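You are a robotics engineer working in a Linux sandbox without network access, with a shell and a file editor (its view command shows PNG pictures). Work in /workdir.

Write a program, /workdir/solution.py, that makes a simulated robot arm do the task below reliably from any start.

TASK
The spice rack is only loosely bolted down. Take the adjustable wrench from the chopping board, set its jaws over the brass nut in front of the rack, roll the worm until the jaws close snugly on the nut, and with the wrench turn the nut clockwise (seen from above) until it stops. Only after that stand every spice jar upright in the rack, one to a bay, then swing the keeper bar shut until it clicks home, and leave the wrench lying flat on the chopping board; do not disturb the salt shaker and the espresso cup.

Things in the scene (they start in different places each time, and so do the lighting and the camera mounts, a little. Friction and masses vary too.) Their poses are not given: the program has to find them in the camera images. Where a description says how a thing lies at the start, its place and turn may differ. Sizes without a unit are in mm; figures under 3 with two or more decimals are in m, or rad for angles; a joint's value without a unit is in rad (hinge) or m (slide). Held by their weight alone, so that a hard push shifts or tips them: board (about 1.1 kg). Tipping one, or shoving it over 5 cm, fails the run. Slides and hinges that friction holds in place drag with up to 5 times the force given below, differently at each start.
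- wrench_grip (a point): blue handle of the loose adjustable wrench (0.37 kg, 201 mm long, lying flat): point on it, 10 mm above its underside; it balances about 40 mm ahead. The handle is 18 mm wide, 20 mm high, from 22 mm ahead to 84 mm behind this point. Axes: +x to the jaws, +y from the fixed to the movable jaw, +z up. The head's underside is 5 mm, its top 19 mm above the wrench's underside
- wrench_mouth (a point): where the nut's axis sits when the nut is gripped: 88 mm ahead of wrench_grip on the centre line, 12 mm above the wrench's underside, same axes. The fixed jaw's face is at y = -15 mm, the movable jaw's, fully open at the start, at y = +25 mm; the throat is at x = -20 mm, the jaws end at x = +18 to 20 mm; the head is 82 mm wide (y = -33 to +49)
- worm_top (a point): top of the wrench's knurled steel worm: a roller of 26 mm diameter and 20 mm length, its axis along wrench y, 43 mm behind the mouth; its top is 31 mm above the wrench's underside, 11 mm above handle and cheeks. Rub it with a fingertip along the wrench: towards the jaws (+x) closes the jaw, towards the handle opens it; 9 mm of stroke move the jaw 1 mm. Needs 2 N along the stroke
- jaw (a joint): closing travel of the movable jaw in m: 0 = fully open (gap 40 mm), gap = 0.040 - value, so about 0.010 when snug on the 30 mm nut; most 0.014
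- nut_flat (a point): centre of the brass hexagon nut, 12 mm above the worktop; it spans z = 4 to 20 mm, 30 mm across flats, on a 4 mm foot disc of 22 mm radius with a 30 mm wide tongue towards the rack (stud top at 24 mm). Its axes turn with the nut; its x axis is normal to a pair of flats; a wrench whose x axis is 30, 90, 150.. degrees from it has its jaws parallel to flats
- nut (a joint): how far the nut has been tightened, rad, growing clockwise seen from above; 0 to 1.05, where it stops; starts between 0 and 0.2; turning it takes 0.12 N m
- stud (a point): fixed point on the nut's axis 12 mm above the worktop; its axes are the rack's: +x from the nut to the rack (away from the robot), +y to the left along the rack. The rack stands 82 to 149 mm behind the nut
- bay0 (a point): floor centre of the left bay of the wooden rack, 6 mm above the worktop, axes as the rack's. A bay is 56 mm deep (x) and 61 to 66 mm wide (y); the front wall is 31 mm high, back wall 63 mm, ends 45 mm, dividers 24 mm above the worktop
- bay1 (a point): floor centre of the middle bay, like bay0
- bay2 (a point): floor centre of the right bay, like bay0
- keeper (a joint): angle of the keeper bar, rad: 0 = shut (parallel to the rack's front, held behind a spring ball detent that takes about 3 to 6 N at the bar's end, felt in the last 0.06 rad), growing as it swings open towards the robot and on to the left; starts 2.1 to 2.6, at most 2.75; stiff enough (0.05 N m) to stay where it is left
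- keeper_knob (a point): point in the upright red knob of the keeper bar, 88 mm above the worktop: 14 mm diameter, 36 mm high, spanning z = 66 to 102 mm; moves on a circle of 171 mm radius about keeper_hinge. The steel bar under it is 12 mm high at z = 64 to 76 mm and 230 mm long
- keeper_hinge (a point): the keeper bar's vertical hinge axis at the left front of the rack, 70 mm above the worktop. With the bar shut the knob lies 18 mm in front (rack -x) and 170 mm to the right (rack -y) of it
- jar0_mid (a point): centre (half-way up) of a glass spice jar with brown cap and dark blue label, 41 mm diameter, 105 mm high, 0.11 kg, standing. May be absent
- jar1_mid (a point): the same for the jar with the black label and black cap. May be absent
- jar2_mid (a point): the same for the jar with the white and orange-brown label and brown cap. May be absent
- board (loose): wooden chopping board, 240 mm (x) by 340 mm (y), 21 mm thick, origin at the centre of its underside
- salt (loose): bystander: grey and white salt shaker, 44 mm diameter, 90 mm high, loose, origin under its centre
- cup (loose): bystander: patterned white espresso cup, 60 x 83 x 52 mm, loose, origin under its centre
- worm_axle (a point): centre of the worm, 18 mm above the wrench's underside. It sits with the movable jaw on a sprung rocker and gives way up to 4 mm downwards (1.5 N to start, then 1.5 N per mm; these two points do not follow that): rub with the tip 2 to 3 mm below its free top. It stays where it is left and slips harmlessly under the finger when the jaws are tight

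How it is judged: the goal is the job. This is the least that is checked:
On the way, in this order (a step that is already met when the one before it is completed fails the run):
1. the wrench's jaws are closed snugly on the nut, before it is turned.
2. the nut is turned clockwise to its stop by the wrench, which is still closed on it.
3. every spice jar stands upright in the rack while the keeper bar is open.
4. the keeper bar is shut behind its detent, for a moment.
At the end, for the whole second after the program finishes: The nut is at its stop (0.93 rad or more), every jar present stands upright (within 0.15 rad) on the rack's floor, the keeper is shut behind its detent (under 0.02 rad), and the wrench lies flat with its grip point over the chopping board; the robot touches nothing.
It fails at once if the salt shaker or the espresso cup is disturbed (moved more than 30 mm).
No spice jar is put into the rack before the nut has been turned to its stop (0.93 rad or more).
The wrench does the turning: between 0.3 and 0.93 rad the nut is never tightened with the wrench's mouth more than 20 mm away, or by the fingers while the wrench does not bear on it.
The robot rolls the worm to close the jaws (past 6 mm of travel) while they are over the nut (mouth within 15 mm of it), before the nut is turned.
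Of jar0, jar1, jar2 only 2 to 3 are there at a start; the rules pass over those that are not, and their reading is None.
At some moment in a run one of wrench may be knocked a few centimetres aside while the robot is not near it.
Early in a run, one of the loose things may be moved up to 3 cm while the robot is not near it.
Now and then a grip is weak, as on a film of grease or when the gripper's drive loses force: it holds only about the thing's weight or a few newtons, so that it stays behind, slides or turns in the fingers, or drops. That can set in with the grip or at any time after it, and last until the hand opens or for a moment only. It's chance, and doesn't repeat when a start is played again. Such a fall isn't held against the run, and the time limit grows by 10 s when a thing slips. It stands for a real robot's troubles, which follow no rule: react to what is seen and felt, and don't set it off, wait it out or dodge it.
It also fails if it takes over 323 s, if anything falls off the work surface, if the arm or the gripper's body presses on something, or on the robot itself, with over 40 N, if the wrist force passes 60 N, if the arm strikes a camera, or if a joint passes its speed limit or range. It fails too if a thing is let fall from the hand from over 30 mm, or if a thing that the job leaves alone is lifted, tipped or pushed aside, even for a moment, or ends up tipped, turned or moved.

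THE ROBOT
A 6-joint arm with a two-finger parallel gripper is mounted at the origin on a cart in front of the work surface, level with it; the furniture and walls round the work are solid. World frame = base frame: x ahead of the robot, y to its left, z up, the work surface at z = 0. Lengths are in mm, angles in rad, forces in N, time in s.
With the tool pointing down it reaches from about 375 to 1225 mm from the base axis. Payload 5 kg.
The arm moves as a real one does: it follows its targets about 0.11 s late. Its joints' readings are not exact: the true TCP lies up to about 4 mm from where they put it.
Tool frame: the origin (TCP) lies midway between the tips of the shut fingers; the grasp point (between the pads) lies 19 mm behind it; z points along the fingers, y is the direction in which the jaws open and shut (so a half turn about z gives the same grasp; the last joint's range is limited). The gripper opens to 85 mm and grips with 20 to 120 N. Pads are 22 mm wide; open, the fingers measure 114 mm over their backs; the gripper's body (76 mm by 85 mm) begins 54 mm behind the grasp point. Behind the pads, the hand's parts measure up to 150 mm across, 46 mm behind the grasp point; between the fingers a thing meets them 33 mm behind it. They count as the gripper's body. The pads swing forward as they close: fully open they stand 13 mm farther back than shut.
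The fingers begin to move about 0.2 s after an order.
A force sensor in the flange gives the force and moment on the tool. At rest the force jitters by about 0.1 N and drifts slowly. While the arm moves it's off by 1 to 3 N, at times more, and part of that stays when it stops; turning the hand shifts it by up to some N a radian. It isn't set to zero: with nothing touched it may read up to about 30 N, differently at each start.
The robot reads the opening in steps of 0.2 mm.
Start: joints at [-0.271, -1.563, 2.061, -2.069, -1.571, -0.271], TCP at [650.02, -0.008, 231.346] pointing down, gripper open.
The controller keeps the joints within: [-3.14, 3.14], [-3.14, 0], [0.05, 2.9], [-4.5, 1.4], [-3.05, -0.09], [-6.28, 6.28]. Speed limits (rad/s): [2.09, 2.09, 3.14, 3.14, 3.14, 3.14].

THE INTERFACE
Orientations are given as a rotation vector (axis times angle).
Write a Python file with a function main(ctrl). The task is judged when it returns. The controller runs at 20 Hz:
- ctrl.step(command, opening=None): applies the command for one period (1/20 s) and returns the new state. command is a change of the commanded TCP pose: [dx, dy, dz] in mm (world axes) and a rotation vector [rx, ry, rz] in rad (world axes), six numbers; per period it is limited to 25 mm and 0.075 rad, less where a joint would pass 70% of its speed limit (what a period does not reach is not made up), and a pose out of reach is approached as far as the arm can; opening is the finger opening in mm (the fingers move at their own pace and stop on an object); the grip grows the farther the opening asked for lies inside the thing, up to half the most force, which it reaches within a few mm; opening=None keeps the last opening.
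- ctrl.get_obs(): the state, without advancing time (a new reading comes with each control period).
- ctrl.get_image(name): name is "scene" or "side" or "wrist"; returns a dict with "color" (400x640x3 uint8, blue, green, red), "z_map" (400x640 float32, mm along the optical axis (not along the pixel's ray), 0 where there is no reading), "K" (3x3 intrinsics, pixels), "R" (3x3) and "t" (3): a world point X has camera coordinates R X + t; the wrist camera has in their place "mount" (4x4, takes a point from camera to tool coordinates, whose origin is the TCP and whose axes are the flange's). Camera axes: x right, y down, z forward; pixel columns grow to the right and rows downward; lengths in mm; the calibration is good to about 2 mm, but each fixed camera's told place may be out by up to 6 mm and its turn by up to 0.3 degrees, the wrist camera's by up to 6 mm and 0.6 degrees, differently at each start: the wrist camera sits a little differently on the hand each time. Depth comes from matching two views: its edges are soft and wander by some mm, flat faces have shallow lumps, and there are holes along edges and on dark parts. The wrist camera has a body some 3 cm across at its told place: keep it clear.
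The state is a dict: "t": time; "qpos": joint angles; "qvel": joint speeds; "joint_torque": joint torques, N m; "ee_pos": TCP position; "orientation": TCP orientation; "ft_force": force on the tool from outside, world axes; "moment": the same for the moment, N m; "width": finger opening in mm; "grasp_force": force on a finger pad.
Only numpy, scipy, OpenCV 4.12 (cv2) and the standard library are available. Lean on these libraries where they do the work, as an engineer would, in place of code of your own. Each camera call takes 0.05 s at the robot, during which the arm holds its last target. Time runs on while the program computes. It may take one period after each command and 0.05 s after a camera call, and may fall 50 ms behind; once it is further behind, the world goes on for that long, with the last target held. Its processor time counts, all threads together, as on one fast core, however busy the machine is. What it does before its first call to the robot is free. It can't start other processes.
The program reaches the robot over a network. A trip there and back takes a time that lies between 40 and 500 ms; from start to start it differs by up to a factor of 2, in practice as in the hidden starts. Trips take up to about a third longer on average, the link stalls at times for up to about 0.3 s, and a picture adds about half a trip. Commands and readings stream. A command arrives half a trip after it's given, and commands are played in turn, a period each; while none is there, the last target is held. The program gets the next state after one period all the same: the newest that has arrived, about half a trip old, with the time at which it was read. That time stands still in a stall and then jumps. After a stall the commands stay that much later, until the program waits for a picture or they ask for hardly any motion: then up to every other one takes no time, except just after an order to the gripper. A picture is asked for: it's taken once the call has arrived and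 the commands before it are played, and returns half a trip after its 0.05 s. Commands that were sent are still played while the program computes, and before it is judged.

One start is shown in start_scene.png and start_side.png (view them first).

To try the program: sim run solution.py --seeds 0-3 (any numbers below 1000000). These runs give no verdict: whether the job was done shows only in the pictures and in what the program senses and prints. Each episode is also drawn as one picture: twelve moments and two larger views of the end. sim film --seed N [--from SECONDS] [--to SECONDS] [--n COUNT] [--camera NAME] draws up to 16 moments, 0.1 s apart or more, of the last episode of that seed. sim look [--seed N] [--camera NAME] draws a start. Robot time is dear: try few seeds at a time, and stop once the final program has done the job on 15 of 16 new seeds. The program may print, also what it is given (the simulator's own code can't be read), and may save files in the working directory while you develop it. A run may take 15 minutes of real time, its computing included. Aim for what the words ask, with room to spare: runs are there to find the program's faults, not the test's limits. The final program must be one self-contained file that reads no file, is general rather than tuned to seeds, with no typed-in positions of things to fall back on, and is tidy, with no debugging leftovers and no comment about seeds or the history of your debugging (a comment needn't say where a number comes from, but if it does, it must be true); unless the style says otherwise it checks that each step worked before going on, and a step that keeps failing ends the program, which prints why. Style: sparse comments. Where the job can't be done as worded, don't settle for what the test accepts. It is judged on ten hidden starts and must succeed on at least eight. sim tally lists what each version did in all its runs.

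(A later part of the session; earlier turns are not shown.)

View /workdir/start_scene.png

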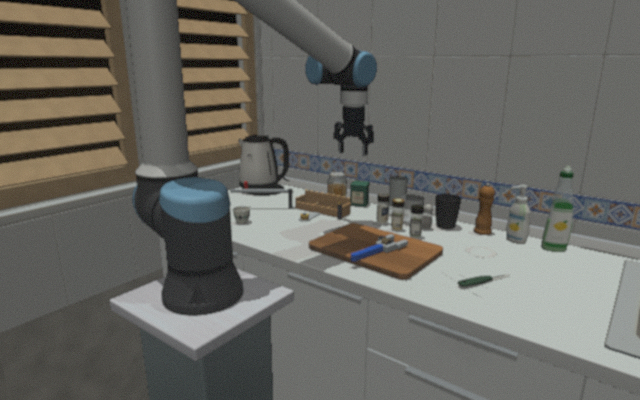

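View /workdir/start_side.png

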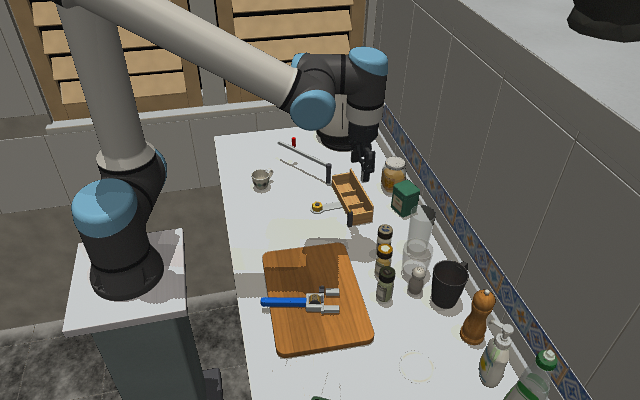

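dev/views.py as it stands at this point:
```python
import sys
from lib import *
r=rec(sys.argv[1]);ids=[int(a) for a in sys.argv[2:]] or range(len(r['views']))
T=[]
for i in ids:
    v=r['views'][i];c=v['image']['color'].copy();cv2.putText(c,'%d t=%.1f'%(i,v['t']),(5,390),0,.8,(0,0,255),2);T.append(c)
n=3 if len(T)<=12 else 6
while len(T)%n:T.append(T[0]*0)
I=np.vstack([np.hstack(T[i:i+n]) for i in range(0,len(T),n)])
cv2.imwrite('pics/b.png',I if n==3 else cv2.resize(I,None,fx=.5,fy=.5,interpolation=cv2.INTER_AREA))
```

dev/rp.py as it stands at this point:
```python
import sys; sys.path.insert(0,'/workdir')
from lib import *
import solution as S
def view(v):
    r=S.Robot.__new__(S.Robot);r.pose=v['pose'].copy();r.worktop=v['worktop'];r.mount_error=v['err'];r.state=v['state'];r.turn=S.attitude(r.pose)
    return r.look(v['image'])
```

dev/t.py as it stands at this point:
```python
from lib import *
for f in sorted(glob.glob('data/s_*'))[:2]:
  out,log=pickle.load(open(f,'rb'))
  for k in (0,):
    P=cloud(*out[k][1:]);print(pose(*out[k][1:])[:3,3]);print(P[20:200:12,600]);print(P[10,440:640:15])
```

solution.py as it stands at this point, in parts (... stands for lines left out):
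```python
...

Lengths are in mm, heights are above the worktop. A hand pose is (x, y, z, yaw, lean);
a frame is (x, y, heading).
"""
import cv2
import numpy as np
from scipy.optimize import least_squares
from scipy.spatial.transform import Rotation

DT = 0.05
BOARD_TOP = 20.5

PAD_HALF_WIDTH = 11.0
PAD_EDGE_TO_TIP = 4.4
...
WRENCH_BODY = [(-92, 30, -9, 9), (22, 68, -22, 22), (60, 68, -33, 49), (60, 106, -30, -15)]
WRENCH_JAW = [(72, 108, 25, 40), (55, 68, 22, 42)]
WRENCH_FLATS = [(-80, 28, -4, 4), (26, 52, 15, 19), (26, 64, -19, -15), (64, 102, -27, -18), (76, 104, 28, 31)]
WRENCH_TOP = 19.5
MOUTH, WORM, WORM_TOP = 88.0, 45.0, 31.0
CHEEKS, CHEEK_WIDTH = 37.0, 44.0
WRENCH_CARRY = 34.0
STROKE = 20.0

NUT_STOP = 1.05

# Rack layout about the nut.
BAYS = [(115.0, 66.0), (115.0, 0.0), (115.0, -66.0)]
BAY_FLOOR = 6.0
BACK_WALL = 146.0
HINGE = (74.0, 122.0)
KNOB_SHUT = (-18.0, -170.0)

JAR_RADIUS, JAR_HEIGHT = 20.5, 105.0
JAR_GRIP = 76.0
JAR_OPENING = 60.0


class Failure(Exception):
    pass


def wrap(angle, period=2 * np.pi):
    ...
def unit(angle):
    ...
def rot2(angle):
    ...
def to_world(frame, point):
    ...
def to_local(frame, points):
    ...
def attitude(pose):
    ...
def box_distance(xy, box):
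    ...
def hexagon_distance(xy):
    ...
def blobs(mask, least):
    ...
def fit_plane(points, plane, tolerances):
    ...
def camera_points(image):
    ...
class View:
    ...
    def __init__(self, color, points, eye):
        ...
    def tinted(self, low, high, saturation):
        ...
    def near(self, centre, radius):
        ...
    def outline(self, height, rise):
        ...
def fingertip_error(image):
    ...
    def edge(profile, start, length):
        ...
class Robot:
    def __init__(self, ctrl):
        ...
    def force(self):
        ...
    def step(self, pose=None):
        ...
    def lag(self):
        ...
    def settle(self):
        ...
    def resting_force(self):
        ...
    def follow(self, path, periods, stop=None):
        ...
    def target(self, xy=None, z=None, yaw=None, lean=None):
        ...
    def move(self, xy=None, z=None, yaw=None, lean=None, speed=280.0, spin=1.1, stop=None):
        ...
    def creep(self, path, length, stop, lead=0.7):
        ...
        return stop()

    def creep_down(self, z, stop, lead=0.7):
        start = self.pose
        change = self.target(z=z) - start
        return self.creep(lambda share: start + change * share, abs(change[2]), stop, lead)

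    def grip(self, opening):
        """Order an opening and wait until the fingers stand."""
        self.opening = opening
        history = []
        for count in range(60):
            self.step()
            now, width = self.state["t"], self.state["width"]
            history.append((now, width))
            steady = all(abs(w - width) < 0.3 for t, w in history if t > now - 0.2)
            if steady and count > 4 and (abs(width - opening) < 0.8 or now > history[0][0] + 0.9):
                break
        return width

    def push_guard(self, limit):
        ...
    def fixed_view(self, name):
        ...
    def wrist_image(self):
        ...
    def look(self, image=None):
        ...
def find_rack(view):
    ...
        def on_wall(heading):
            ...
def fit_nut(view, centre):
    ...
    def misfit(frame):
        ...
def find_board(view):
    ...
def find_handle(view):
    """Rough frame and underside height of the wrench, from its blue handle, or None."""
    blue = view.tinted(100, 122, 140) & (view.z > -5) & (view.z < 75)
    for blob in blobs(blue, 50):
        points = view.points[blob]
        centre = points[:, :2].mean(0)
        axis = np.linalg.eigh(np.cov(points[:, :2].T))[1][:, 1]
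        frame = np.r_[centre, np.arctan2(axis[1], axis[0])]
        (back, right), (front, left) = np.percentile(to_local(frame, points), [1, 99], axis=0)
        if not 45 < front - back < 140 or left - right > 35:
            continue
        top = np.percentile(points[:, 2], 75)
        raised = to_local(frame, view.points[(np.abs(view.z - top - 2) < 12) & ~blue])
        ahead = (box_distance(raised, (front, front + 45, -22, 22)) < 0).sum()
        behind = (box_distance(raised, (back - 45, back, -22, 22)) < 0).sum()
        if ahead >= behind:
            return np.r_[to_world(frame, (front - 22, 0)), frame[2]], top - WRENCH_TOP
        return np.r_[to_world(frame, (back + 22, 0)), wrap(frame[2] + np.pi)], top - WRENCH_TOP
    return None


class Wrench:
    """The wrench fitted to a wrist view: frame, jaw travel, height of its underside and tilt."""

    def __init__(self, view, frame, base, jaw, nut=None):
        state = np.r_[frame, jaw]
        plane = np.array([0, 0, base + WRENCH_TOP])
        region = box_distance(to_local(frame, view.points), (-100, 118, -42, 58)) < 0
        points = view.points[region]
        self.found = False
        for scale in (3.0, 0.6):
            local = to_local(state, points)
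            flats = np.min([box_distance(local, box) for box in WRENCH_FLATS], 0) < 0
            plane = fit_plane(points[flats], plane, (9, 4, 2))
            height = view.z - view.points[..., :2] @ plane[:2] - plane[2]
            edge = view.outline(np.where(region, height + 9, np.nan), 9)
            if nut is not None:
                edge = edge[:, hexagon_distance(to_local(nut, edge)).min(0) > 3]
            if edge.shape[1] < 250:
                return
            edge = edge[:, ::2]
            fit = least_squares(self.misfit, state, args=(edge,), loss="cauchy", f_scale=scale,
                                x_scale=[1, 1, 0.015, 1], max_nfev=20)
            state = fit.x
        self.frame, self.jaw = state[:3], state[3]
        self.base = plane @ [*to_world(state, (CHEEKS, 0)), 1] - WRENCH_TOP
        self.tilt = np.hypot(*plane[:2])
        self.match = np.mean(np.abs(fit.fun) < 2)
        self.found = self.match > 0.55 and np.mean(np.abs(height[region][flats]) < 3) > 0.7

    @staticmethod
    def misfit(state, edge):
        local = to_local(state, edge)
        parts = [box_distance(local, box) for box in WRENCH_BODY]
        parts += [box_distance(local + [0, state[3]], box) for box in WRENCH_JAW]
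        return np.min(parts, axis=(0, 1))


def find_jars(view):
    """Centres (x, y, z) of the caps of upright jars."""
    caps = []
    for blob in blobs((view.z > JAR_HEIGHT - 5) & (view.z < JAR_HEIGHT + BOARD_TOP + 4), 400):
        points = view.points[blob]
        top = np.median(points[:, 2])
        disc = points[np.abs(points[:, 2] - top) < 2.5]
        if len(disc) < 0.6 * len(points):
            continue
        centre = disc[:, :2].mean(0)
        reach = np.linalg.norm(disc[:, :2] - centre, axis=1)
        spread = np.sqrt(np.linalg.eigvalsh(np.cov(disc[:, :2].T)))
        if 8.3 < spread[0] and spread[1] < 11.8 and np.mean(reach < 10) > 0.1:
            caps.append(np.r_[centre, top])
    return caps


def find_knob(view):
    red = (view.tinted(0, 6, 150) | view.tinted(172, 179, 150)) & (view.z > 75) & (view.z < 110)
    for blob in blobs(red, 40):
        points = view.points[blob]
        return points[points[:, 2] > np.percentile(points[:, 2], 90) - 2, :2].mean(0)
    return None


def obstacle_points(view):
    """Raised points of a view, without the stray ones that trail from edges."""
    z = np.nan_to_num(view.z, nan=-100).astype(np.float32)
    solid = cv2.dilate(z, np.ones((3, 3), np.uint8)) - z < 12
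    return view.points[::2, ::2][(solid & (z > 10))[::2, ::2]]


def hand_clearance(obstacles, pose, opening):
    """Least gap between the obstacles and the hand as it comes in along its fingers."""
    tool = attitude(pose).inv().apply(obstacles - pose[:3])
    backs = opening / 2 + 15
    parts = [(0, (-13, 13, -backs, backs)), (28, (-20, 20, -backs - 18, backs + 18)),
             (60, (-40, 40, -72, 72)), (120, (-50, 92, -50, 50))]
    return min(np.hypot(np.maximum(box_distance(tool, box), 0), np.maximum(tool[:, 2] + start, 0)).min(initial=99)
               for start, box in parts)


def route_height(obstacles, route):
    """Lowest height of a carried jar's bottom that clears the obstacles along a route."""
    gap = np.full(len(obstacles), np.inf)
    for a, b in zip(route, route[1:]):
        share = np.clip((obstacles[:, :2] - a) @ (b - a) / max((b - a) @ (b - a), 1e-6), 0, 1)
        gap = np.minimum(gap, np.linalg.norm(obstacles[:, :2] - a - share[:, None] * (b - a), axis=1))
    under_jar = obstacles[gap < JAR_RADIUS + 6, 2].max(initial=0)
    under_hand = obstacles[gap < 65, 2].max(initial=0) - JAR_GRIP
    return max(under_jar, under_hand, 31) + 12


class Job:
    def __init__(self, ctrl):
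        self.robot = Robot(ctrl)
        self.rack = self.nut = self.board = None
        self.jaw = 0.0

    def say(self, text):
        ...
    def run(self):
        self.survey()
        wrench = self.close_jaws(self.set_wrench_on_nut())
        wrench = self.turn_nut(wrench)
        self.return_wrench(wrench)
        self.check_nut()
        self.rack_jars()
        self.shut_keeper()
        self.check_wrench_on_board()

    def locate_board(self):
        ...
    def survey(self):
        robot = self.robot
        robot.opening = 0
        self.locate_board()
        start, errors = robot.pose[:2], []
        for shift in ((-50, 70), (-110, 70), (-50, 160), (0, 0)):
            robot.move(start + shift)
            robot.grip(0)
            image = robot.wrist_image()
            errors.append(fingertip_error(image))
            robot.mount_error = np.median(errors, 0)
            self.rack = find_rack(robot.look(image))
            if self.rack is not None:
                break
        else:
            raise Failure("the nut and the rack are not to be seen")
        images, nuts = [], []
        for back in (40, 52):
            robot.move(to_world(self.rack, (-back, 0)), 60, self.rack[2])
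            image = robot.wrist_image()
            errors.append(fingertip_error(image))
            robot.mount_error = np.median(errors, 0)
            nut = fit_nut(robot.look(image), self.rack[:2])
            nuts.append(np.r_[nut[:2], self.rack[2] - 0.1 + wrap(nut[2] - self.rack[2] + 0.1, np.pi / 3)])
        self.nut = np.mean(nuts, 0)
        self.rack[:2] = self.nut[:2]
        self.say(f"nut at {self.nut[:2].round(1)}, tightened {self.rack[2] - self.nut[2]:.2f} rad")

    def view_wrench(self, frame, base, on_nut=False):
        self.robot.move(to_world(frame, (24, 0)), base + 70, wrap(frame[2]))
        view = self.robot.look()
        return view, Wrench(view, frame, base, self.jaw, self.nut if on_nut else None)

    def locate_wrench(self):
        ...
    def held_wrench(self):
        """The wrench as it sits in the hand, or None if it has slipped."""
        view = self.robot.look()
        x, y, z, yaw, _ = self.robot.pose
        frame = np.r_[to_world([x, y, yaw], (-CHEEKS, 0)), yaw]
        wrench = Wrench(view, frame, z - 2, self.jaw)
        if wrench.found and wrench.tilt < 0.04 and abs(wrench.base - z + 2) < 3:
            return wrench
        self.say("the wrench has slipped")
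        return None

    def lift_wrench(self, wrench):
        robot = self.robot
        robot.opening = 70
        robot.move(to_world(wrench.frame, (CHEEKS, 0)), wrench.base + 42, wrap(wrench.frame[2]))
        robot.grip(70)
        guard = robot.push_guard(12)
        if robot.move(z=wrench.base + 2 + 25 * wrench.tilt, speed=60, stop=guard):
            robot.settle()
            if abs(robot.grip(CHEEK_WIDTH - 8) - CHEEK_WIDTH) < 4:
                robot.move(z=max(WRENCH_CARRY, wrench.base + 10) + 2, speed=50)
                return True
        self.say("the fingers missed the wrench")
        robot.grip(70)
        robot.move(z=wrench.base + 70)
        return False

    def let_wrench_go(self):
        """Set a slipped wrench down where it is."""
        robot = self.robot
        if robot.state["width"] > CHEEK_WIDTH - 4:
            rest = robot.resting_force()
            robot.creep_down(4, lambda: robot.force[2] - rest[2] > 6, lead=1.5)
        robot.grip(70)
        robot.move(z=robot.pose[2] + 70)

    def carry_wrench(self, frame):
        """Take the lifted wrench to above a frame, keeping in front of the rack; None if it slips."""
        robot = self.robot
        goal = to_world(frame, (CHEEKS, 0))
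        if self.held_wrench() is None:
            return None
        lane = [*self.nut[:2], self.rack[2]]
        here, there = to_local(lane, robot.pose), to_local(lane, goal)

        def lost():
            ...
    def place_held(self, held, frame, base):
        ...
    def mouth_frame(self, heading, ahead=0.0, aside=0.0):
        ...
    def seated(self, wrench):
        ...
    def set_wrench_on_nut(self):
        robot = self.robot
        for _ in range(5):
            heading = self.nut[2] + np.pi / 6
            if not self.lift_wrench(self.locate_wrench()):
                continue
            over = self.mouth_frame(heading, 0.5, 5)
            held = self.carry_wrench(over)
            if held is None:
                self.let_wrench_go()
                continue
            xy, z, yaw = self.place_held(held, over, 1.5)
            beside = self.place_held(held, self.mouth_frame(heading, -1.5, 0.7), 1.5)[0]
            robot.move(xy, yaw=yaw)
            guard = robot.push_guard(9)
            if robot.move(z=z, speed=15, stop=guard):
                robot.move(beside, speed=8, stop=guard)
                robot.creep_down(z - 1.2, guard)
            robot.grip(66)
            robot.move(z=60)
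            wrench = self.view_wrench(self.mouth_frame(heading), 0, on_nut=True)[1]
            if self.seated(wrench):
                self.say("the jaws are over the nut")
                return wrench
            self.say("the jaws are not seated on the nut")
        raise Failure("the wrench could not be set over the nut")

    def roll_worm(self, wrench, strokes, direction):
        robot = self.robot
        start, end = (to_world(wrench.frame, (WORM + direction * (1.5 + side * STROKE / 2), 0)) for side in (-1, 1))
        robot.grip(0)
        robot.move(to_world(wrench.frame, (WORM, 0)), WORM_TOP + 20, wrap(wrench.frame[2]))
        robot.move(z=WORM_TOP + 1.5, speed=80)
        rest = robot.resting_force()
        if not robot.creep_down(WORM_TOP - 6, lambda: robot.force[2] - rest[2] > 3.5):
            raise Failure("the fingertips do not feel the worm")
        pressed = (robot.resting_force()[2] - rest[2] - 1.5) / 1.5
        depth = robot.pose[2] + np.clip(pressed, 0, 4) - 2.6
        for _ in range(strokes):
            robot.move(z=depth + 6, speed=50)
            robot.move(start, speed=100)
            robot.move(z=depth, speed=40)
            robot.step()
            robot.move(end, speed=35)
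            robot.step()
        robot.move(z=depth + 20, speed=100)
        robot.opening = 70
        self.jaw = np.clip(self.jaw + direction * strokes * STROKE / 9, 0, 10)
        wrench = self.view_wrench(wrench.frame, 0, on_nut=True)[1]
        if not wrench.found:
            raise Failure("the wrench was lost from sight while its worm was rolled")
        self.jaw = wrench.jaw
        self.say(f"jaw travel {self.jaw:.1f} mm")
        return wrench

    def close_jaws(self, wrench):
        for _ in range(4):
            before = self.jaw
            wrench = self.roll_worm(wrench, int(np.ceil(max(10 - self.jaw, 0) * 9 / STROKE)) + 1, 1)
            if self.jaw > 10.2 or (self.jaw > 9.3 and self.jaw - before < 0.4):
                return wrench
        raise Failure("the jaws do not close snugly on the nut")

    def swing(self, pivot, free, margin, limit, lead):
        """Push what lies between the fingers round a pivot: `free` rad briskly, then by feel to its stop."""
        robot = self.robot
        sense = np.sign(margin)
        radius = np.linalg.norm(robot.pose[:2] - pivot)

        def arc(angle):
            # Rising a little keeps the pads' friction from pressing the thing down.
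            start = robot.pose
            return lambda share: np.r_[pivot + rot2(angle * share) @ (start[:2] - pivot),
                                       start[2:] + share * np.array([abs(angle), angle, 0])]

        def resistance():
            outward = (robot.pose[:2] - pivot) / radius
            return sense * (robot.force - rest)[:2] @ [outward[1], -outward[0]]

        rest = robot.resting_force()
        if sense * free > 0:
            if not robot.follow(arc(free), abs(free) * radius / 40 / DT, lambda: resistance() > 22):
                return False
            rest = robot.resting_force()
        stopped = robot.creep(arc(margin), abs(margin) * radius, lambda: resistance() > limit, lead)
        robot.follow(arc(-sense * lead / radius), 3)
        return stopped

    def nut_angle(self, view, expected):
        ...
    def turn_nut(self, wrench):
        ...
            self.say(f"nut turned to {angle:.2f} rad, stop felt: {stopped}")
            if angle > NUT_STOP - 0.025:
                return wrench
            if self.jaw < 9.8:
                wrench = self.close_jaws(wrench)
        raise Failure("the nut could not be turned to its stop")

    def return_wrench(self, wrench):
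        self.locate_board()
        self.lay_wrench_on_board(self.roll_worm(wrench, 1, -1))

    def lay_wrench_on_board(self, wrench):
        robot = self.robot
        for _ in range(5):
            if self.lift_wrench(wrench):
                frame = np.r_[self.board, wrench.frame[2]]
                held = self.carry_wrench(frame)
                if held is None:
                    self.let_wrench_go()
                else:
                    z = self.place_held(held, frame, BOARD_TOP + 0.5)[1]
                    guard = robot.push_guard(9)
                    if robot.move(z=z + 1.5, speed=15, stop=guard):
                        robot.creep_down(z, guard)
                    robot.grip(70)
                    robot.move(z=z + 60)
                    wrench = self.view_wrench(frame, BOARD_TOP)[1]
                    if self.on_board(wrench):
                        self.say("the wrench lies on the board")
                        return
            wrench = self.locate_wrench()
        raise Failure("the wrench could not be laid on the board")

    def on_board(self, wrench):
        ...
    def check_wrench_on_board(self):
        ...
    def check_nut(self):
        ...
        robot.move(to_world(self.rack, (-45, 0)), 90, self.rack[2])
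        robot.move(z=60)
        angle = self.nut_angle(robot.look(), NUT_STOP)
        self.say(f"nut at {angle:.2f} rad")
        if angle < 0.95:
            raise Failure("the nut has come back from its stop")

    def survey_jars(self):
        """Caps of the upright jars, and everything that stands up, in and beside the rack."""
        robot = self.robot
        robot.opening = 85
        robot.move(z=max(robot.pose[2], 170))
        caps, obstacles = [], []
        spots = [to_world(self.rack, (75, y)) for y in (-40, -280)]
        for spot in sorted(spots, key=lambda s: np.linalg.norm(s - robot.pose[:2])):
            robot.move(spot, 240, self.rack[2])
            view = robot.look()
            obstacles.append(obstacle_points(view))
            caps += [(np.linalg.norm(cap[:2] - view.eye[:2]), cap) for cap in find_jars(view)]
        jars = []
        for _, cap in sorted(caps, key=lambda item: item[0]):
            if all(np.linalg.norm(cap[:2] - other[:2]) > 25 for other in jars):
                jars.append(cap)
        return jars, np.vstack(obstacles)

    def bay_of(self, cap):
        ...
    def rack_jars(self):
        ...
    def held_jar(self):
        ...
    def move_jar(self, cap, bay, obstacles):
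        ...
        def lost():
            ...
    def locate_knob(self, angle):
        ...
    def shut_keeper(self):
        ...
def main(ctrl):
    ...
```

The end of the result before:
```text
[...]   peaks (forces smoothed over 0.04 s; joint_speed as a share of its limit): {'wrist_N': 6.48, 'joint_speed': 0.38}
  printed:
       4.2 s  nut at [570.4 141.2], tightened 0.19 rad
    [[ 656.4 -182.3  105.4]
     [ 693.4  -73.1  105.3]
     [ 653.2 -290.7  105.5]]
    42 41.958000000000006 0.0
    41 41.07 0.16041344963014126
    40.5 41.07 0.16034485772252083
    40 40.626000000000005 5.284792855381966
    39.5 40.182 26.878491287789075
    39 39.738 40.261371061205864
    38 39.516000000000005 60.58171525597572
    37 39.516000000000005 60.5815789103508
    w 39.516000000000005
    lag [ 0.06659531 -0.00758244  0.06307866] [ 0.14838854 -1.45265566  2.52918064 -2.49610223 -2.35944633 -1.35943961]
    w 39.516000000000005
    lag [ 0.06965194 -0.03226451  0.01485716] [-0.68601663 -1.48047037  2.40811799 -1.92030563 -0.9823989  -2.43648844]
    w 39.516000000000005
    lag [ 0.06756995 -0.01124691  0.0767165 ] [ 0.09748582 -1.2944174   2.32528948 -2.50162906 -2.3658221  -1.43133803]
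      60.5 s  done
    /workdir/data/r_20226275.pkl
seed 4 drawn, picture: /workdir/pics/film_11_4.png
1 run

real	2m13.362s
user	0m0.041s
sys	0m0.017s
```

```bash
cd /workdir; python3 dev/views.py data/r_20226275.pkl 3 4 5 6 7 8 9 10 11 12
```

View /workdir/pics/b.png

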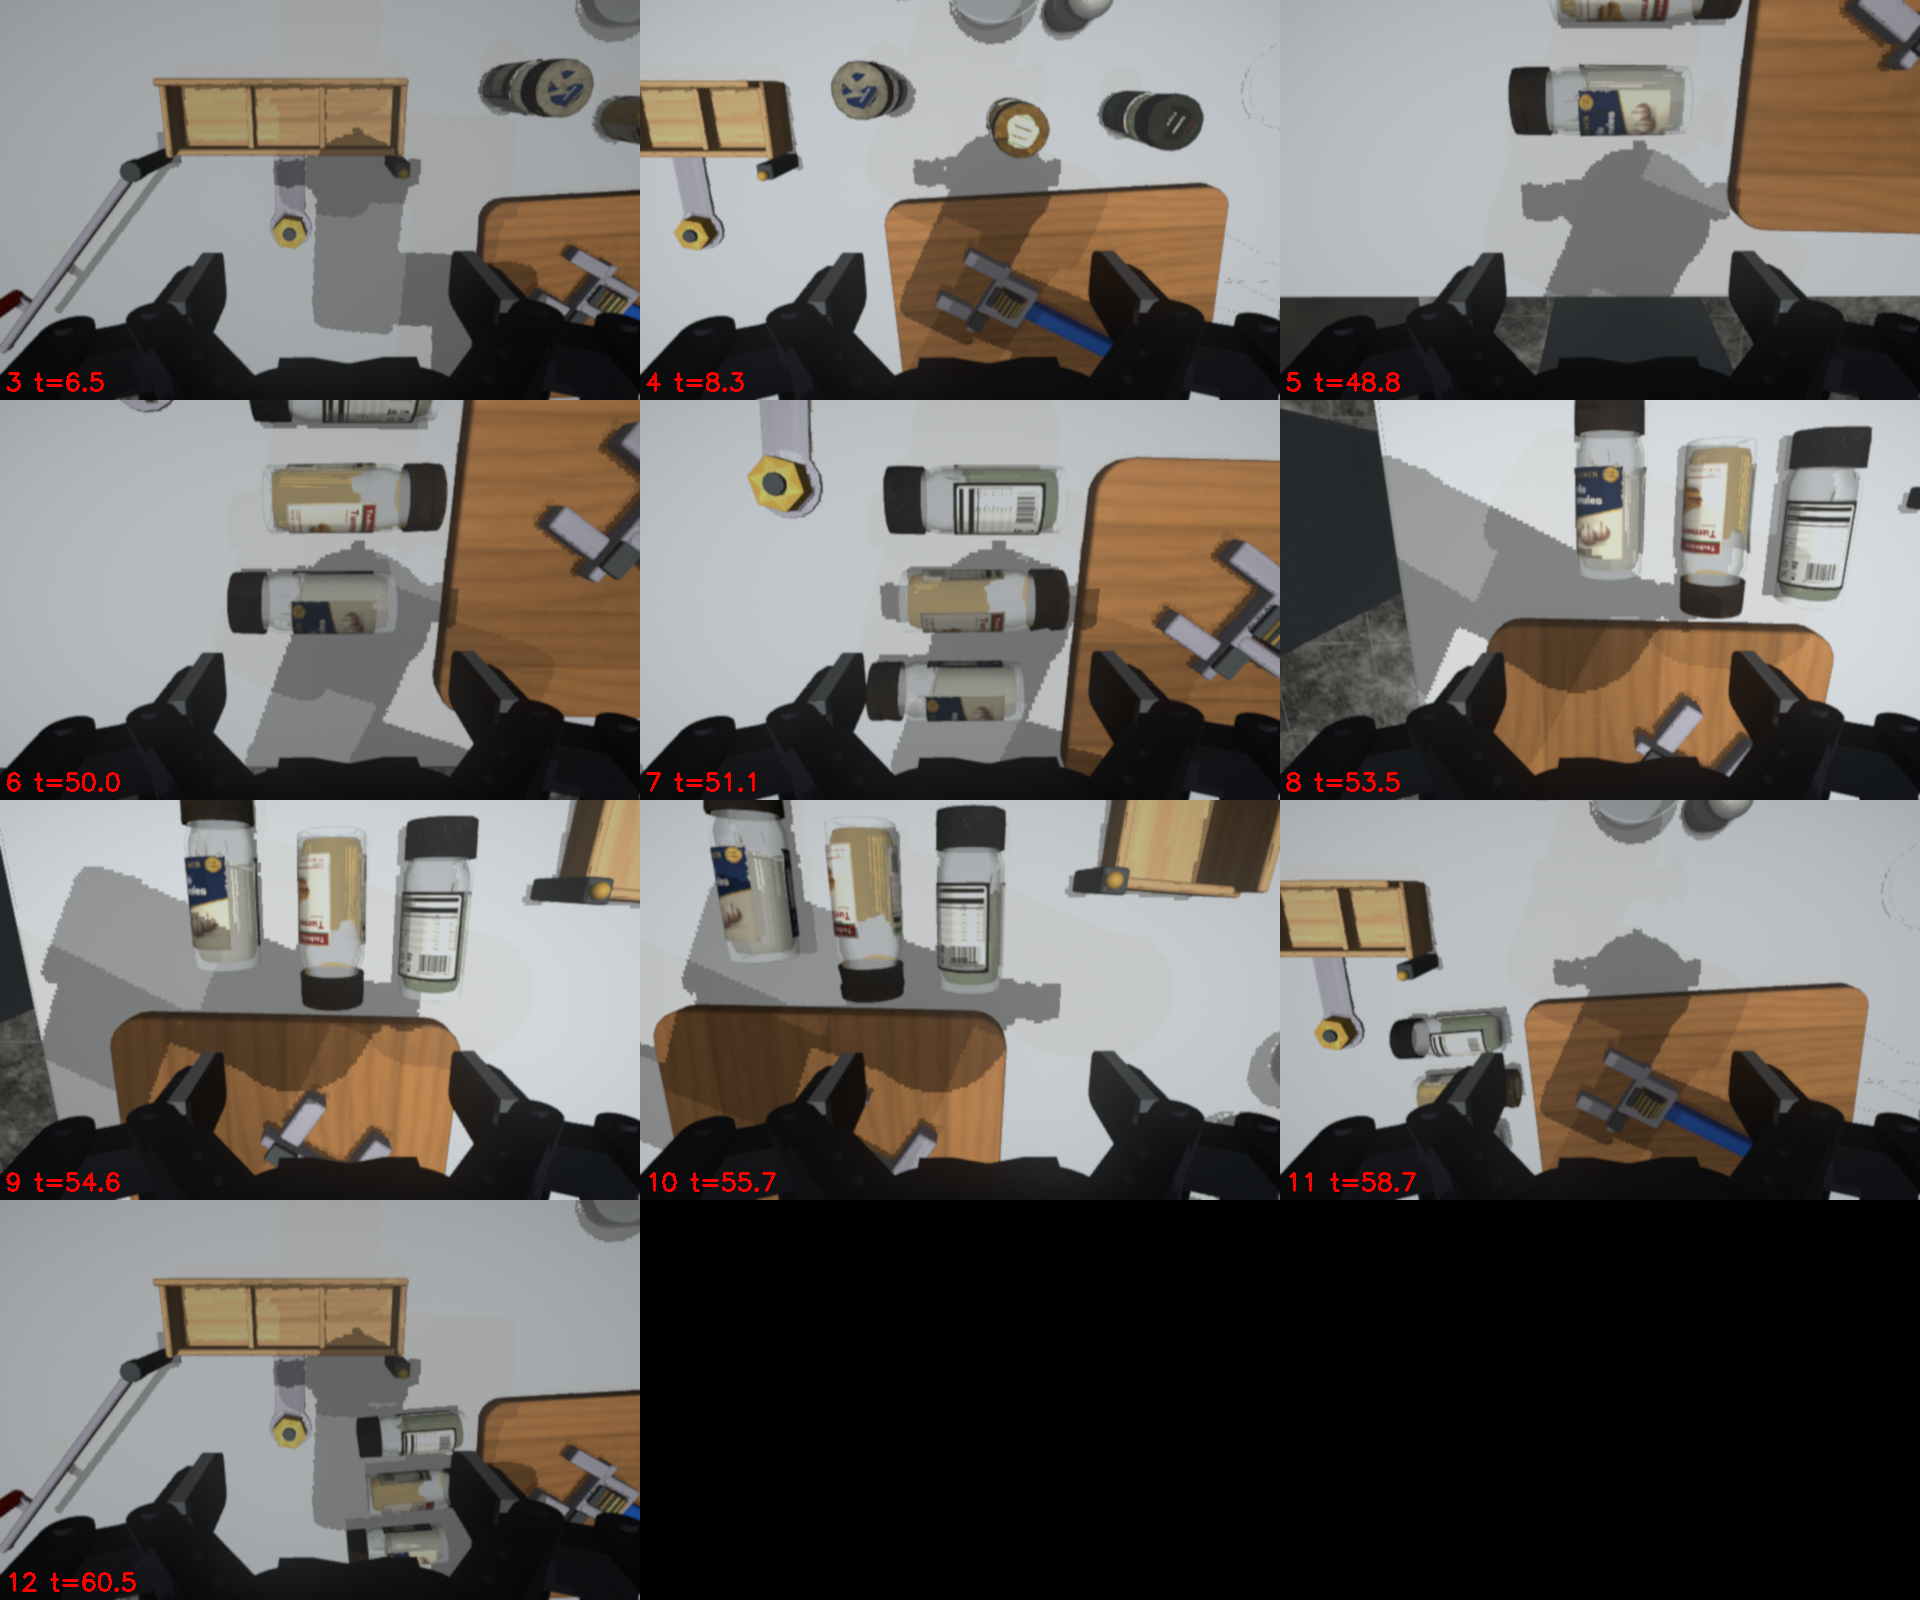

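```bash
cd /workdir; python3 - <<'E'
s=open('solution.py').read()
def rep(a,b):
    global s
    assert s.count(a)==1,(s.count(a),a);s=s.replace(a,b)
def sec(a,b,new):
    global s
    i=s.index(a);j=s.index(b,i);s=s[:i]+new+s[j:]
rep("from scipy.spatial.transform","from scipy.spatial import cKDTree\nfrom scipy.spatial.transform")
rep("HINGE = (74.0, 122.0)","HINGE = (76.0, 122.0)\nLANE = 20.0")
rep("BAY_FLOOR = 6.0\n","BAY_FLOOR, FRONT_WALL_TOP = 6.0, 31.0\n")
rep("JAR_GRIP = 76.0\nJAR_OPENING = 60.0","JAR_GRIP = 66.0\nJAR_OPENING, JAR_SQUEEZE = 60.0, 39.4")

rep('''    def grip(self, opening):''','''    def set_down(self, z, beyond, speed, light, firm):
        """Lower a held thing to z and up to `beyond` farther, by feel once it bears `light` N."""
        rest = self.resting_force()
        self.move(z=min(z + 1.5, self.pose[2]), speed=speed, stop=lambda: self.force[2] - rest[2] > light)
        return self.creep_down(z - beyond, lambda: self.force[2] - rest[2] > firm)

    def grip(self, opening):''')

rep('''        self.tilt = np.hypot(*plane[:2])
''','''        self.tilt = np.hypot(*plane[:2])
        self.pitch = -np.arctan(plane[:2] @ unit(state[2]))
        self.surroundings = obstacle_points(view, ~region | (self.misfit(state, view.points[None]) > 5), 3)
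''')
rep("        self.found = False\n","        self.found = False\n")
rep('''        self.surroundings = obstacle_points(view, ~region | (self.misfit(state, view.points[None]) > 5), 3)
''','''        self.view = view
''')
rep('''    @staticmethod
    def misfit''','''    def surroundings(self):
        points = obstacle_points(self.view, -5)
        beside = self.misfit(np.r_[self.frame, self.jaw], points[None]) > 8
        return points[beside & (np.linalg.norm(points[:, :2] - self.frame[:2], axis=1) < 130)]

    @staticmethod
    def misfit''')

sec("def find_jars","def find_knob",'''def find_jars(view):
    """Centres (x, y, z) of the caps of upright jars."""
    caps = []
    for floor in (0, BAY_FLOOR, BOARD_TOP):
        for blob in blobs(np.abs(view.z - floor - JAR_HEIGHT) < 3.5, 400):
            points = view.points[blob]
            cap = points.mean(0)
            narrow, wide = np.sqrt(np.linalg.eigvalsh(np.cov(points[:, :2].T)))
            filled = np.mean(np.linalg.norm(points - cap, axis=1) < 10) > 0.1
            if filled and 8.3 < narrow and wide < 12 and points[:, 2].std() < 1.5:
                caps.append(cap)
    return caps


def find_fallen_jar(view, known, caps):
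    """Centre and bottom-to-cap axis of a jar among the points that are neither `known` nor under `caps`."""
    fresh = view.z > 10
    for cap in caps:
        fresh &= ~view.near(cap, JAR_RADIUS + 6)
    fresh[fresh] = known.query(view.points[fresh], distance_upper_bound=7)[0] > 7
    fresh &= solid_pixels(view)

    def axis_of(state):
        return np.r_[np.sin(state[3]) * unit(state[4]), np.cos(state[3])]

    def misfit(state, points):
        along = (points - state[:3]) @ axis_of(state)
        out = np.linalg.norm(points - state[:3] - along[:, None] * axis_of(state), axis=1)
        return box_distance(np.c_[along, out], (-JAR_HEIGHT / 2, JAR_HEIGHT / 2, -JAR_RADIUS, JAR_RADIUS))

    for blob in blobs(fresh, 900)[:3]:
        points, brightness = view.points[blob], view.value[blob]
        sample = points[::len(points) // 400]
        long = np.linalg.eigh(np.cov(sample[:, :2].T))[1][:, 1]
        fits = [least_squares(misfit, [*(sample.mean(0) - [0, 0, 15]), tilt, np.arctan2(long[1], long[0])],
                              args=(sample,), loss="soft_l1", x_scale=[1, 1, 1, 0.03, 0.03], max_nfev=25)
                for tilt in (np.pi / 2, 0.9, -0.9, 0.4, -0.4)]
        state = min(fits, key=lambda fit: fit.cost).x
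        centre, axis = state[:3], axis_of(state) * np.sign(np.cos(state[3]))
        on_jar = np.abs(misfit(state, points)) < 3
        if on_jar.mean() < 0.7 or centre[2] < JAR_RADIUS - 4:
            continue
        along = (points[on_jar] - centre) @ axis
        if axis[2] < 0.5:
            if np.ptp(along) < 60:
                continue
            # The cap is the darker end.
            low, high = np.percentile(along, [1, 99])
            ends = [np.percentile(brightness[on_jar][end], 65) for end in (along < low + 17, along > high - 17)]
            axis = axis if ends[1] < ends[0] else -axis
        return centre, axis
    return None


''')
sec("def obstacle_points","def hand_clearance",'''def solid_pixels(view):
    """Pixels that are not stray ones trailing from an edge."""
    z = np.nan_to_num(view.z, nan=-100).astype(np.float32)
    return cv2.dilate(z, np.ones((3, 3), np.uint8)) - z < 12


def obstacle_points(view, above=10):
    return view.points[::2, ::2][(solid_pixels(view) & (view.z > above))[::2, ::2]]


''')
rep("return max(under_jar, under_hand, 31) + 12","return max(under_jar, under_hand, FRONT_WALL_TOP) + 12")
rep("""        wrench = self.turn_nut(wrench)
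        self.return_wrench(wrench)
""","""        self.lay_wrench_on_board(self.turn_nut(wrench))
""")
sec("    def return_wrench","    def lay_wrench_on_board","")
rep('''    def lay_wrench_on_board(self, wrench):
        robot = self.robot
''','''    def lay_wrench_on_board(self, wrench):
        robot = self.robot
        self.locate_board()
''')
rep('''                    guard = robot.push_guard(9)
                    if robot.move(z=z + 1.5, speed=15, stop=guard):
                        robot.creep_down(z, guard)
''','''                    robot.set_down(z, 0, 15, 2.5, 8)
''')
rep("BOARD_TOP + 0.5)[1]","BOARD_TOP + 0.8)[1]")
rep('''            guard = robot.push_guard(9)
            if robot.move(z=z, speed=15, stop=guard):
                robot.move(beside, speed=8, stop=guard)
                robot.creep_down(z - 1.2, guard)
''','''            if not robot.set_down(z, 0, 18, 2.5, 8):
                guard = robot.push_guard(8)
                robot.move(beside, speed=8, stop=guard)
                robot.creep_down(z - 1.2, guard)
''')
rep('''            wrench = self.view_wrench(self.mouth_frame(heading), 0, on_nut=True)[1]
            if self.seated''','''            view, wrench = self.view_wrench(self.mouth_frame(heading), 0)
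            self.nut_angle(view, self.rack[2] - self.nut[2])
            if self.seated''')
s=s.replace(", on_nut=True)",")").replace(", on_nut=False","").replace("self.nut if on_nut else None","self.nut")
sec("    def lift_wrench","    def let_wrench_go",'''    def lift_wrench(self, wrench):
        """Take the wrench by the cheeks of its worm, where it balances."""
        robot = self.robot
        spot, yaw = to_world(wrench.frame, (CHEEKS, 0)), wrap(wrench.frame[2])
        lean = wrench.pitch if wrench.tilt > 0.04 else 0.0
        around = wrench.surroundings()
        for opening, depth in ((66, 2), (54, 2), (54, 6), (54, 10)):
            if hand_clearance(around, np.r_[spot, wrench.base + depth + 3, yaw, lean], opening) > 1.5:
                break
        else:
            raise Failure("there is no room for the fingers beside the wrench")
        robot.opening = opening
        robot.move(spot + 40 * np.tan(lean) * unit(yaw), wrench.base + depth + 40, yaw, lean)
        robot.grip(opening)
        held = robot.move(spot, wrench.base + depth, speed=60, stop=robot.push_guard(12))
        if held:
            robot.settle()
            held = abs(robot.grip(CHEEK_WIDTH - 8) - CHEEK_WIDTH) < 4
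        if not held:
            self.say("the fingers missed the wrench")
            robot.grip(opening)
            robot.move(z=wrench.base + 70)
            robot.move(lean=0)
            return False
        self.grip_depth = depth
        robot.move(z=max(WRENCH_CARRY, wrench.base + 10 + 100 * abs(lean)) + depth, speed=50)
        robot.move(lean=0, spin=0.5)
        return True

''')
rep('''        wrench = Wrench(view, frame, z - 2, self.jaw)
        if wrench.found and wrench.tilt < 0.04 and abs(wrench.base - z + 2) < 3:''','''        wrench = Wrench(view, frame, z - self.grip_depth, self.jaw)
        if wrench.found and wrench.tilt < 0.035 and abs(z - self.grip_depth - wrench.base) < 2.5:''')
rep("        self.jaw = 0.0\n","        self.jaw = self.grip_depth = 0.0\n")
rep('''            robot.creep_down(4, lambda: robot.force[2] - rest[2] > 6, lead=1.5)
        robot.grip(70)''','''            robot.creep_down(4, lambda: robot.force[2] - rest[2] > 4, lead=1.0)
        robot.grip(CHEEK_WIDTH + 10)''')
rep("def roll_worm(self, wrench, strokes, direction):","def roll_worm(self, wrench, strokes):")
rep("(WORM + direction * (1.5 + side * STROKE / 2), 0))","(WORM + 1.5 + side * STROKE / 2, 0))")
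rep("np.clip(self.jaw + direction * strokes * STROKE / 9, 0, 10)","min(self.jaw + strokes * STROKE / 9, 10)")
rep("STROKE)) + 1, 1)","STROKE)) + 1)")
rep('''        self.locate_board()
        wrench = self.locate_wrench()
        if not self.on''','''        self.robot.move(z=220)
        self.locate_board()
        wrench = self.locate_wrench()
        if not self.on''')

sec("    def survey_jars","def main(",'''    def survey_jars(self, spots=((75, -40), (75, -280))):
        """Caps of the upright jars, obstacle points and the views, from above places about the rack."""
        robot = self.robot
        robot.opening = 85
        robot.move(z=max(robot.pose[2], 170))
        views = []
        for spot in sorted(to_world(self.rack, spots), key=lambda s: np.linalg.norm(s - robot.pose[:2])):
            robot.move(spot, 240, self.rack[2], speed=350, spin=1.3)
            views.append(robot.look())
        seen = [(np.linalg.norm(cap[:2] - view.eye[:2]), cap) for view in views for cap in find_jars(view)]
        caps = []
        for _, cap in sorted(seen, key=lambda item: item[0]):
            if all(np.linalg.norm(cap[:2] - other[:2]) > 25 for other in caps):
                caps.append(cap)
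        return caps, np.vstack([obstacle_points(view) for view in views]), views

    def bay_of(self, cap):
        for index, bay in enumerate(BAYS):
            if np.abs(to_local(self.rack, cap) - bay).max() < 17 and abs(cap[2] - JAR_HEIGHT - BAY_FLOOR) < 3:
                return index
        return None

    def rack_jars(self):
        caps, obstacles, views = self.survey_jars()
        fixed = obstacles
        for cap in caps:
            fixed = without(fixed, cap)
        known, total = cKDTree(fixed), 2
        for _ in range(10):
            total = max(total, len(caps))
            filled = {self.bay_of(cap) for cap in caps} - {None}
            self.say(f"{len(filled)} of {total} jars in the rack")
            if len(filled) == total:
                return
            if len(caps) < total:
                self.stand_jar_up(known, caps, obstacles, views)
            else:
                free = [index for index in range(3) if index not in filled]
                bay = BAYS[free[len(filled) - total]]
                waiting = [cap for cap in caps if self.bay_of(cap) is None]
                self.move_jar(min(waiting, key=lambda c: np.linalg.norm(to_local(self.rack, c) - bay)), bay, obstacles)
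            caps, obstacles, views = self.survey_jars()
        raise Failure("the jars could not all be stood in the rack")

    def held_jar(self):
        """Height of the held jar's bottom, or None if the jar has left the hand."""
        view = self.robot.look()
        pose = self.robot.pose
        top = view.z[view.near(pose, JAR_RADIUS + 4) & (view.z > pose[2] + 6)]
        return np.percentile(top, 70) - JAR_HEIGHT if len(top) > 300 else None

    def take_jar(self, cap, obstacles):
        """Close the fingers on an upright jar, turned to where there is room."""
        robot = self.robot
        around = obstacles[np.linalg.norm(obstacles[:, :2] - cap[:2], axis=1) < 130][::2]
        across = self.rack[2] + np.pi / 2
        options = [(min(hand_clearance(around, np.r_[cap[:2], z, yaw, 0], JAR_OPENING), 12), z, yaw)
                   for z in cap[2] - JAR_HEIGHT + JAR_GRIP + np.array([0, 14])
                   for yaw in across + np.arange(-12, 4) * np.pi / 12]
        room, z, yaw = max(options, key=lambda o: o[0] - o[1] / 4 - abs(o[2] - across))
        if room < 1:
            raise Failure("there is no room for the fingers beside a jar")
        robot.opening = JAR_OPENING
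        robot.move(cap[:2] - 15 * unit(yaw), max(cap[2] + 60, around[:, 2].max(initial=0) + 15), yaw, spin=1.3)
        close = [c for c in find_jars(robot.look()) if np.linalg.norm(c[:2] - cap[:2]) < 8]
        if not close:
            return False
        robot.move(close[0][:2], cap[2] + 12)
        if not robot.move(z=z, speed=70, stop=robot.push_guard(8)):
            return False
        robot.settle()
        return robot.grip(JAR_SQUEEZE) > JAR_SQUEEZE + 0.3

    def move_jar(self, cap, bay, obstacles):
        """Carry a jar low along the front of the rack and in over its front wall."""
        robot = self.robot
        obstacles = without(obstacles, cap)
        gate = (LANE, 0.85 * bay[1])
        start = to_local(self.rack, cap)
        routes = [to_world(self.rack, [start, *via, gate]) for via in ([], [(LANE, -150)], [(LANE, start[1])])]
        route = min(routes, key=lambda r: route_height(obstacles, r) + np.linalg.norm(np.diff(r, axis=0), axis=1).sum() / 50)
        stood = cap[2] - JAR_HEIGHT
        carry = max(route_height(obstacles, route), stood + 8)

        def lost():
            return robot.state["grasp_force"] < 0.2

        if not self.take_jar(cap, obstacles):
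            self.say("the fingers missed the jar")
        else:
            robot.move(z=robot.pose[2] + carry - stood, speed=90)
            bottom = self.held_jar()
            floor = stood
            if bottom is not None and bottom > carry - 4:
                yaw = self.rack[2] + np.copysign(np.pi / 2, robot.pose[3] - self.rack[2])
                all(robot.move(point, yaw=yaw, speed=140, spin=0.9, stop=lost) for point in route[1:])
                bottom = self.held_jar()
                if bottom is not None:
                    robot.move(z=robot.pose[2] + FRONT_WALL_TOP + 12 - bottom, speed=90)
                    robot.move(to_world(self.rack, bay), speed=110, stop=lost)
                    bottom, floor = self.held_jar(), BAY_FLOOR
            if bottom is None or bottom < min(carry, FRONT_WALL_TOP + 12) - 4:
                self.say("the jar has slipped")
            if bottom is not None:
                robot.set_down(robot.pose[2] - bottom + floor + 0.5, 2, 30, 3, 4)
        robot.grip(JAR_OPENING - 6)
        robot.move(z=max(robot.pose[2] + 60, 170), speed=150)

    def stand_jar_up(self, known, caps, obstacles, views):
        """Stand a fallen jar on the open worktop; one that lies flat is first laid there crosswise."""
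        robot = self.robot

        def search(views):
            return next(filter(None, (find_fallen_jar(view, known, caps) for view in views)), None)

        jar = search(views) or search(self.survey_jars(((-40, -130), (-20, 60), (110, -160)))[2])
        if jar is None:
            raise Failure("a jar is missing")
        crosswise = self.rack[2] + np.pi / 2
        for _ in range(3):
            yaw = crosswise + wrap(np.arctan2(jar[1][1], jar[1][0]) + np.pi - crosswise)
            robot.opening = 85
            robot.move(z=max(robot.pose[2], 180))
            robot.move(jar[0][:2] - 15 * unit(yaw), 180, yaw)
            view = robot.look()
            jar = search([view])
            if jar is None:
                return
            centre, axis = jar
            yaw = crosswise + wrap(np.arctan2(axis[1], axis[0]) + np.pi - crosswise)
            tilt = np.arccos(axis[2])
            self.say(f"a jar lies tilted by {tilt:.2f} rad")
            obstacles = np.vstack([obstacles, obstacle_points(view)])
            along = np.clip((obstacles - centre) @ axis, -JAR_HEIGHT / 2 + 10, JAR_HEIGHT / 2 - 10)
            obstacles = obstacles[np.linalg.norm(obstacles - centre - along[:, None] * axis, axis=1) > JAR_RADIUS + 9]
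            spots = to_world(self.rack, [(x, y) for x in (-45, -75) for y in range(-140, 1, 20)])
            yard = max(spots, key=lambda s: box_distance(to_local([*s, crosswise], obstacles), (-55, 55, -25, 25)).min())
            laid_out = np.linalg.norm(centre[:2] - yard) < 70 and abs(yaw - crosswise) < 0.5 and abs(axis[2]) < 0.2
            upright = tilt < 1.0 or laid_out
            lean = -np.pi / 4 if laid_out else 0.0
            self.regrip_jar(centre, axis, yaw, lean, upright, yard, obstacles)
            if upright:
                return
            jar = np.r_[yard, JAR_RADIUS], np.r_[-unit(crosswise), 0]

    def regrip_jar(self, centre, axis, yaw, lean, upright, yard, obstacles):
        robot = self.robot
        fingers = attitude([0, 0, 0, yaw, lean]).apply([0, 0, 1])
        around = obstacles[np.linalg.norm(obstacles - centre, axis=1) < 200][::2]
        options = [(min(hand_clearance(around, np.r_[centre + along * axis + past * fingers, yaw, lean], opening), 6)
                    + past / 8 + opening / 20 - abs(along) / 30, along, past, opening)
                   for along in ((22, 29, 36) if upright else (-30, -15, 0, 15, 30))
                   for past in (12, 5) for opening in (JAR_OPENING, 48)]
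        _, along, past, opening = max(options)
        tips = centre + along * axis + past * fingers
        robot.opening = opening
        start = tips - 45 * fingers
        robot.move(start[:2], yaw=yaw, lean=lean)
        robot.move(z=start[2], speed=150)
        robot.grip(opening)
        reached = robot.move(tips[:2], tips[2], speed=20, stop=robot.push_guard(5))
        robot.settle()
        if reached and robot.grip(JAR_SQUEEZE - 3) > JAR_SQUEEZE - 2:
            near_yard = np.linalg.norm(centre[:2] - yard) < 70
            lean += np.arccos(axis[2]) - (0 if upright else np.pi / 2)
            crosswise = self.rack[2] + np.pi / 2
            robot.move(z=tips[2] + 15, speed=40)
            robot.move(z=110 if near_yard else 200, speed=150)
            fingers = attitude([0, 0, 0, crosswise, lean]).apply([0, 0, 1])
            held = np.r_[yard, JAR_HEIGHT / 2 + along] if upright else np.r_[yard - along * unit(crosswise), JAR_RADIUS]
            tips = held + past * fingers
            robot.move(tips[:2], yaw=crosswise, lean=lean, speed=180, spin=0.9)
            robot.move(z=tips[2] + 14, speed=120)
            robot.set_down(tips[2] + 2, 6, 15, 2, 3)
        robot.grip(opening + 4)
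        back = robot.pose[:3] - 70 * fingers
        robot.move(back[:2], back[2], speed=100)
        robot.move(z=190)
        robot.move(lean=0)

    def locate_knob(self, angle, height):
        """The knob's place and the keeper's angle, looked for from above an expected angle."""
        hinge = to_world(self.rack, HINGE)
        shut = self.rack[2] + np.arctan2(KNOB_SHUT[1], KNOB_SHUT[0])
        self.robot.move(hinge + (np.hypot(*KNOB_SHUT) + 25) * unit(shut - angle), height, shut - angle + np.pi)
        knob = find_knob(self.robot.look())
        if knob is None:
            raise Failure("the keeper's knob is not to be seen")
        return knob, angle + wrap(shut - np.arctan2(*(knob - hinge)[::-1]) - angle)

    def shut_keeper(self):
        robot = self.robot
        hinge = to_world(self.rack, HINGE)
        robot.opening = 60
        knob, angle = self.locate_knob(self.locate_knob(2.35, 240)[1], 150)
        for _ in range(3):
            robot.opening = 26
            yaw = robot.pose[3] + wrap(np.arctan2(*(hinge - knob)[::-1]) - robot.pose[3])
            robot.move(knob, 118, yaw)
            robot.grip(26)
            robot.move(z=85, speed=60, stop=robot.push_guard(10))
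            robot.settle()
            robot.grip(16)
            stopped = self.swing(hinge, angle - 0.07, 0.14, 15, 0.9)
            robot.grip(22)
            robot.move(z=150)
            robot.opening = 60
            knob, angle = self.locate_knob(angle + yaw - robot.pose[3], 150)
            self.say(f"keeper at {angle:.3f} rad, stop felt: {stopped}")
            if stopped and angle < 0.02:
                return
        raise Failure("the keeper does not shut")


''')
rep("def hand_clearance",'''def without(obstacles, cap):
    return obstacles[np.linalg.norm(obstacles[:, :2] - cap[:2], axis=1) > JAR_RADIUS + 7]


def hand_clearance''')
rep("abs(free) * radius / 40 / DT","abs(free) / 0.35 / DT")
open('solution.py','w').write(s)
E
cat > dev/t.py <<'E'
from rp import *
import time
r=rec('data/r_20226275.pkl');V=[view(v) for v in r['views']]
caps=S.find_jars(V[3])+S.find_jars(V[4]);print(np.array(caps))
ob=np.vstack([S.obstacle_points(V[i]) for i in (3,4)])
for c in caps: ob=S.without(ob,c)
T=S.cKDTree(ob)
for i in range(3,13):
    t=time.time();print(i,S.find_fallen_jar(V[i],T,caps if i<5 else []),len(S.find_jars(V[i])),round(time.time()-t,2))
E
python3 dev/t.py
```

```text
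[[ 694.99  -70.38  105.28]
 [ 653.31 -290.49  105.38]
 [ 693.4   -73.22  105.29]
 [ 656.51 -182.22  105.28]]
3 None 1 0.05
4 None 3 0.08
5 (array([430.12,  41.3 ,  20.24]), array([-0.  ,  1.  , -0.01])) 0 0.22
6 (array([496.34,  12.13,  19.96]), array([ 0.02, -1.  , -0.01])) 0 0.12
7 (array([559.93,  19.68,  20.27]), array([ 0.  ,  1.  , -0.01])) 0 0.14
8 (array([559.87,  20.12,  20.38]), array([ 0.01,  1.  , -0.01])) 0 0.11
9 (array([559.75,  20.19,  20.19]), array([ 0.01,  1.  , -0.01])) 0 0.12
10 (array([559.46,  20.73,  20.31]), array([ 0.01,  1.  , -0.01])) 0 0.13
11 (array([558.1 ,  21.25,  20.19]), array([-0.  ,  1.  , -0.01])) 0 0.12
12 (array([559.69,  18.46,  20.15]), array([ 0.  ,  1.  , -0.01])) 0 0.11
```

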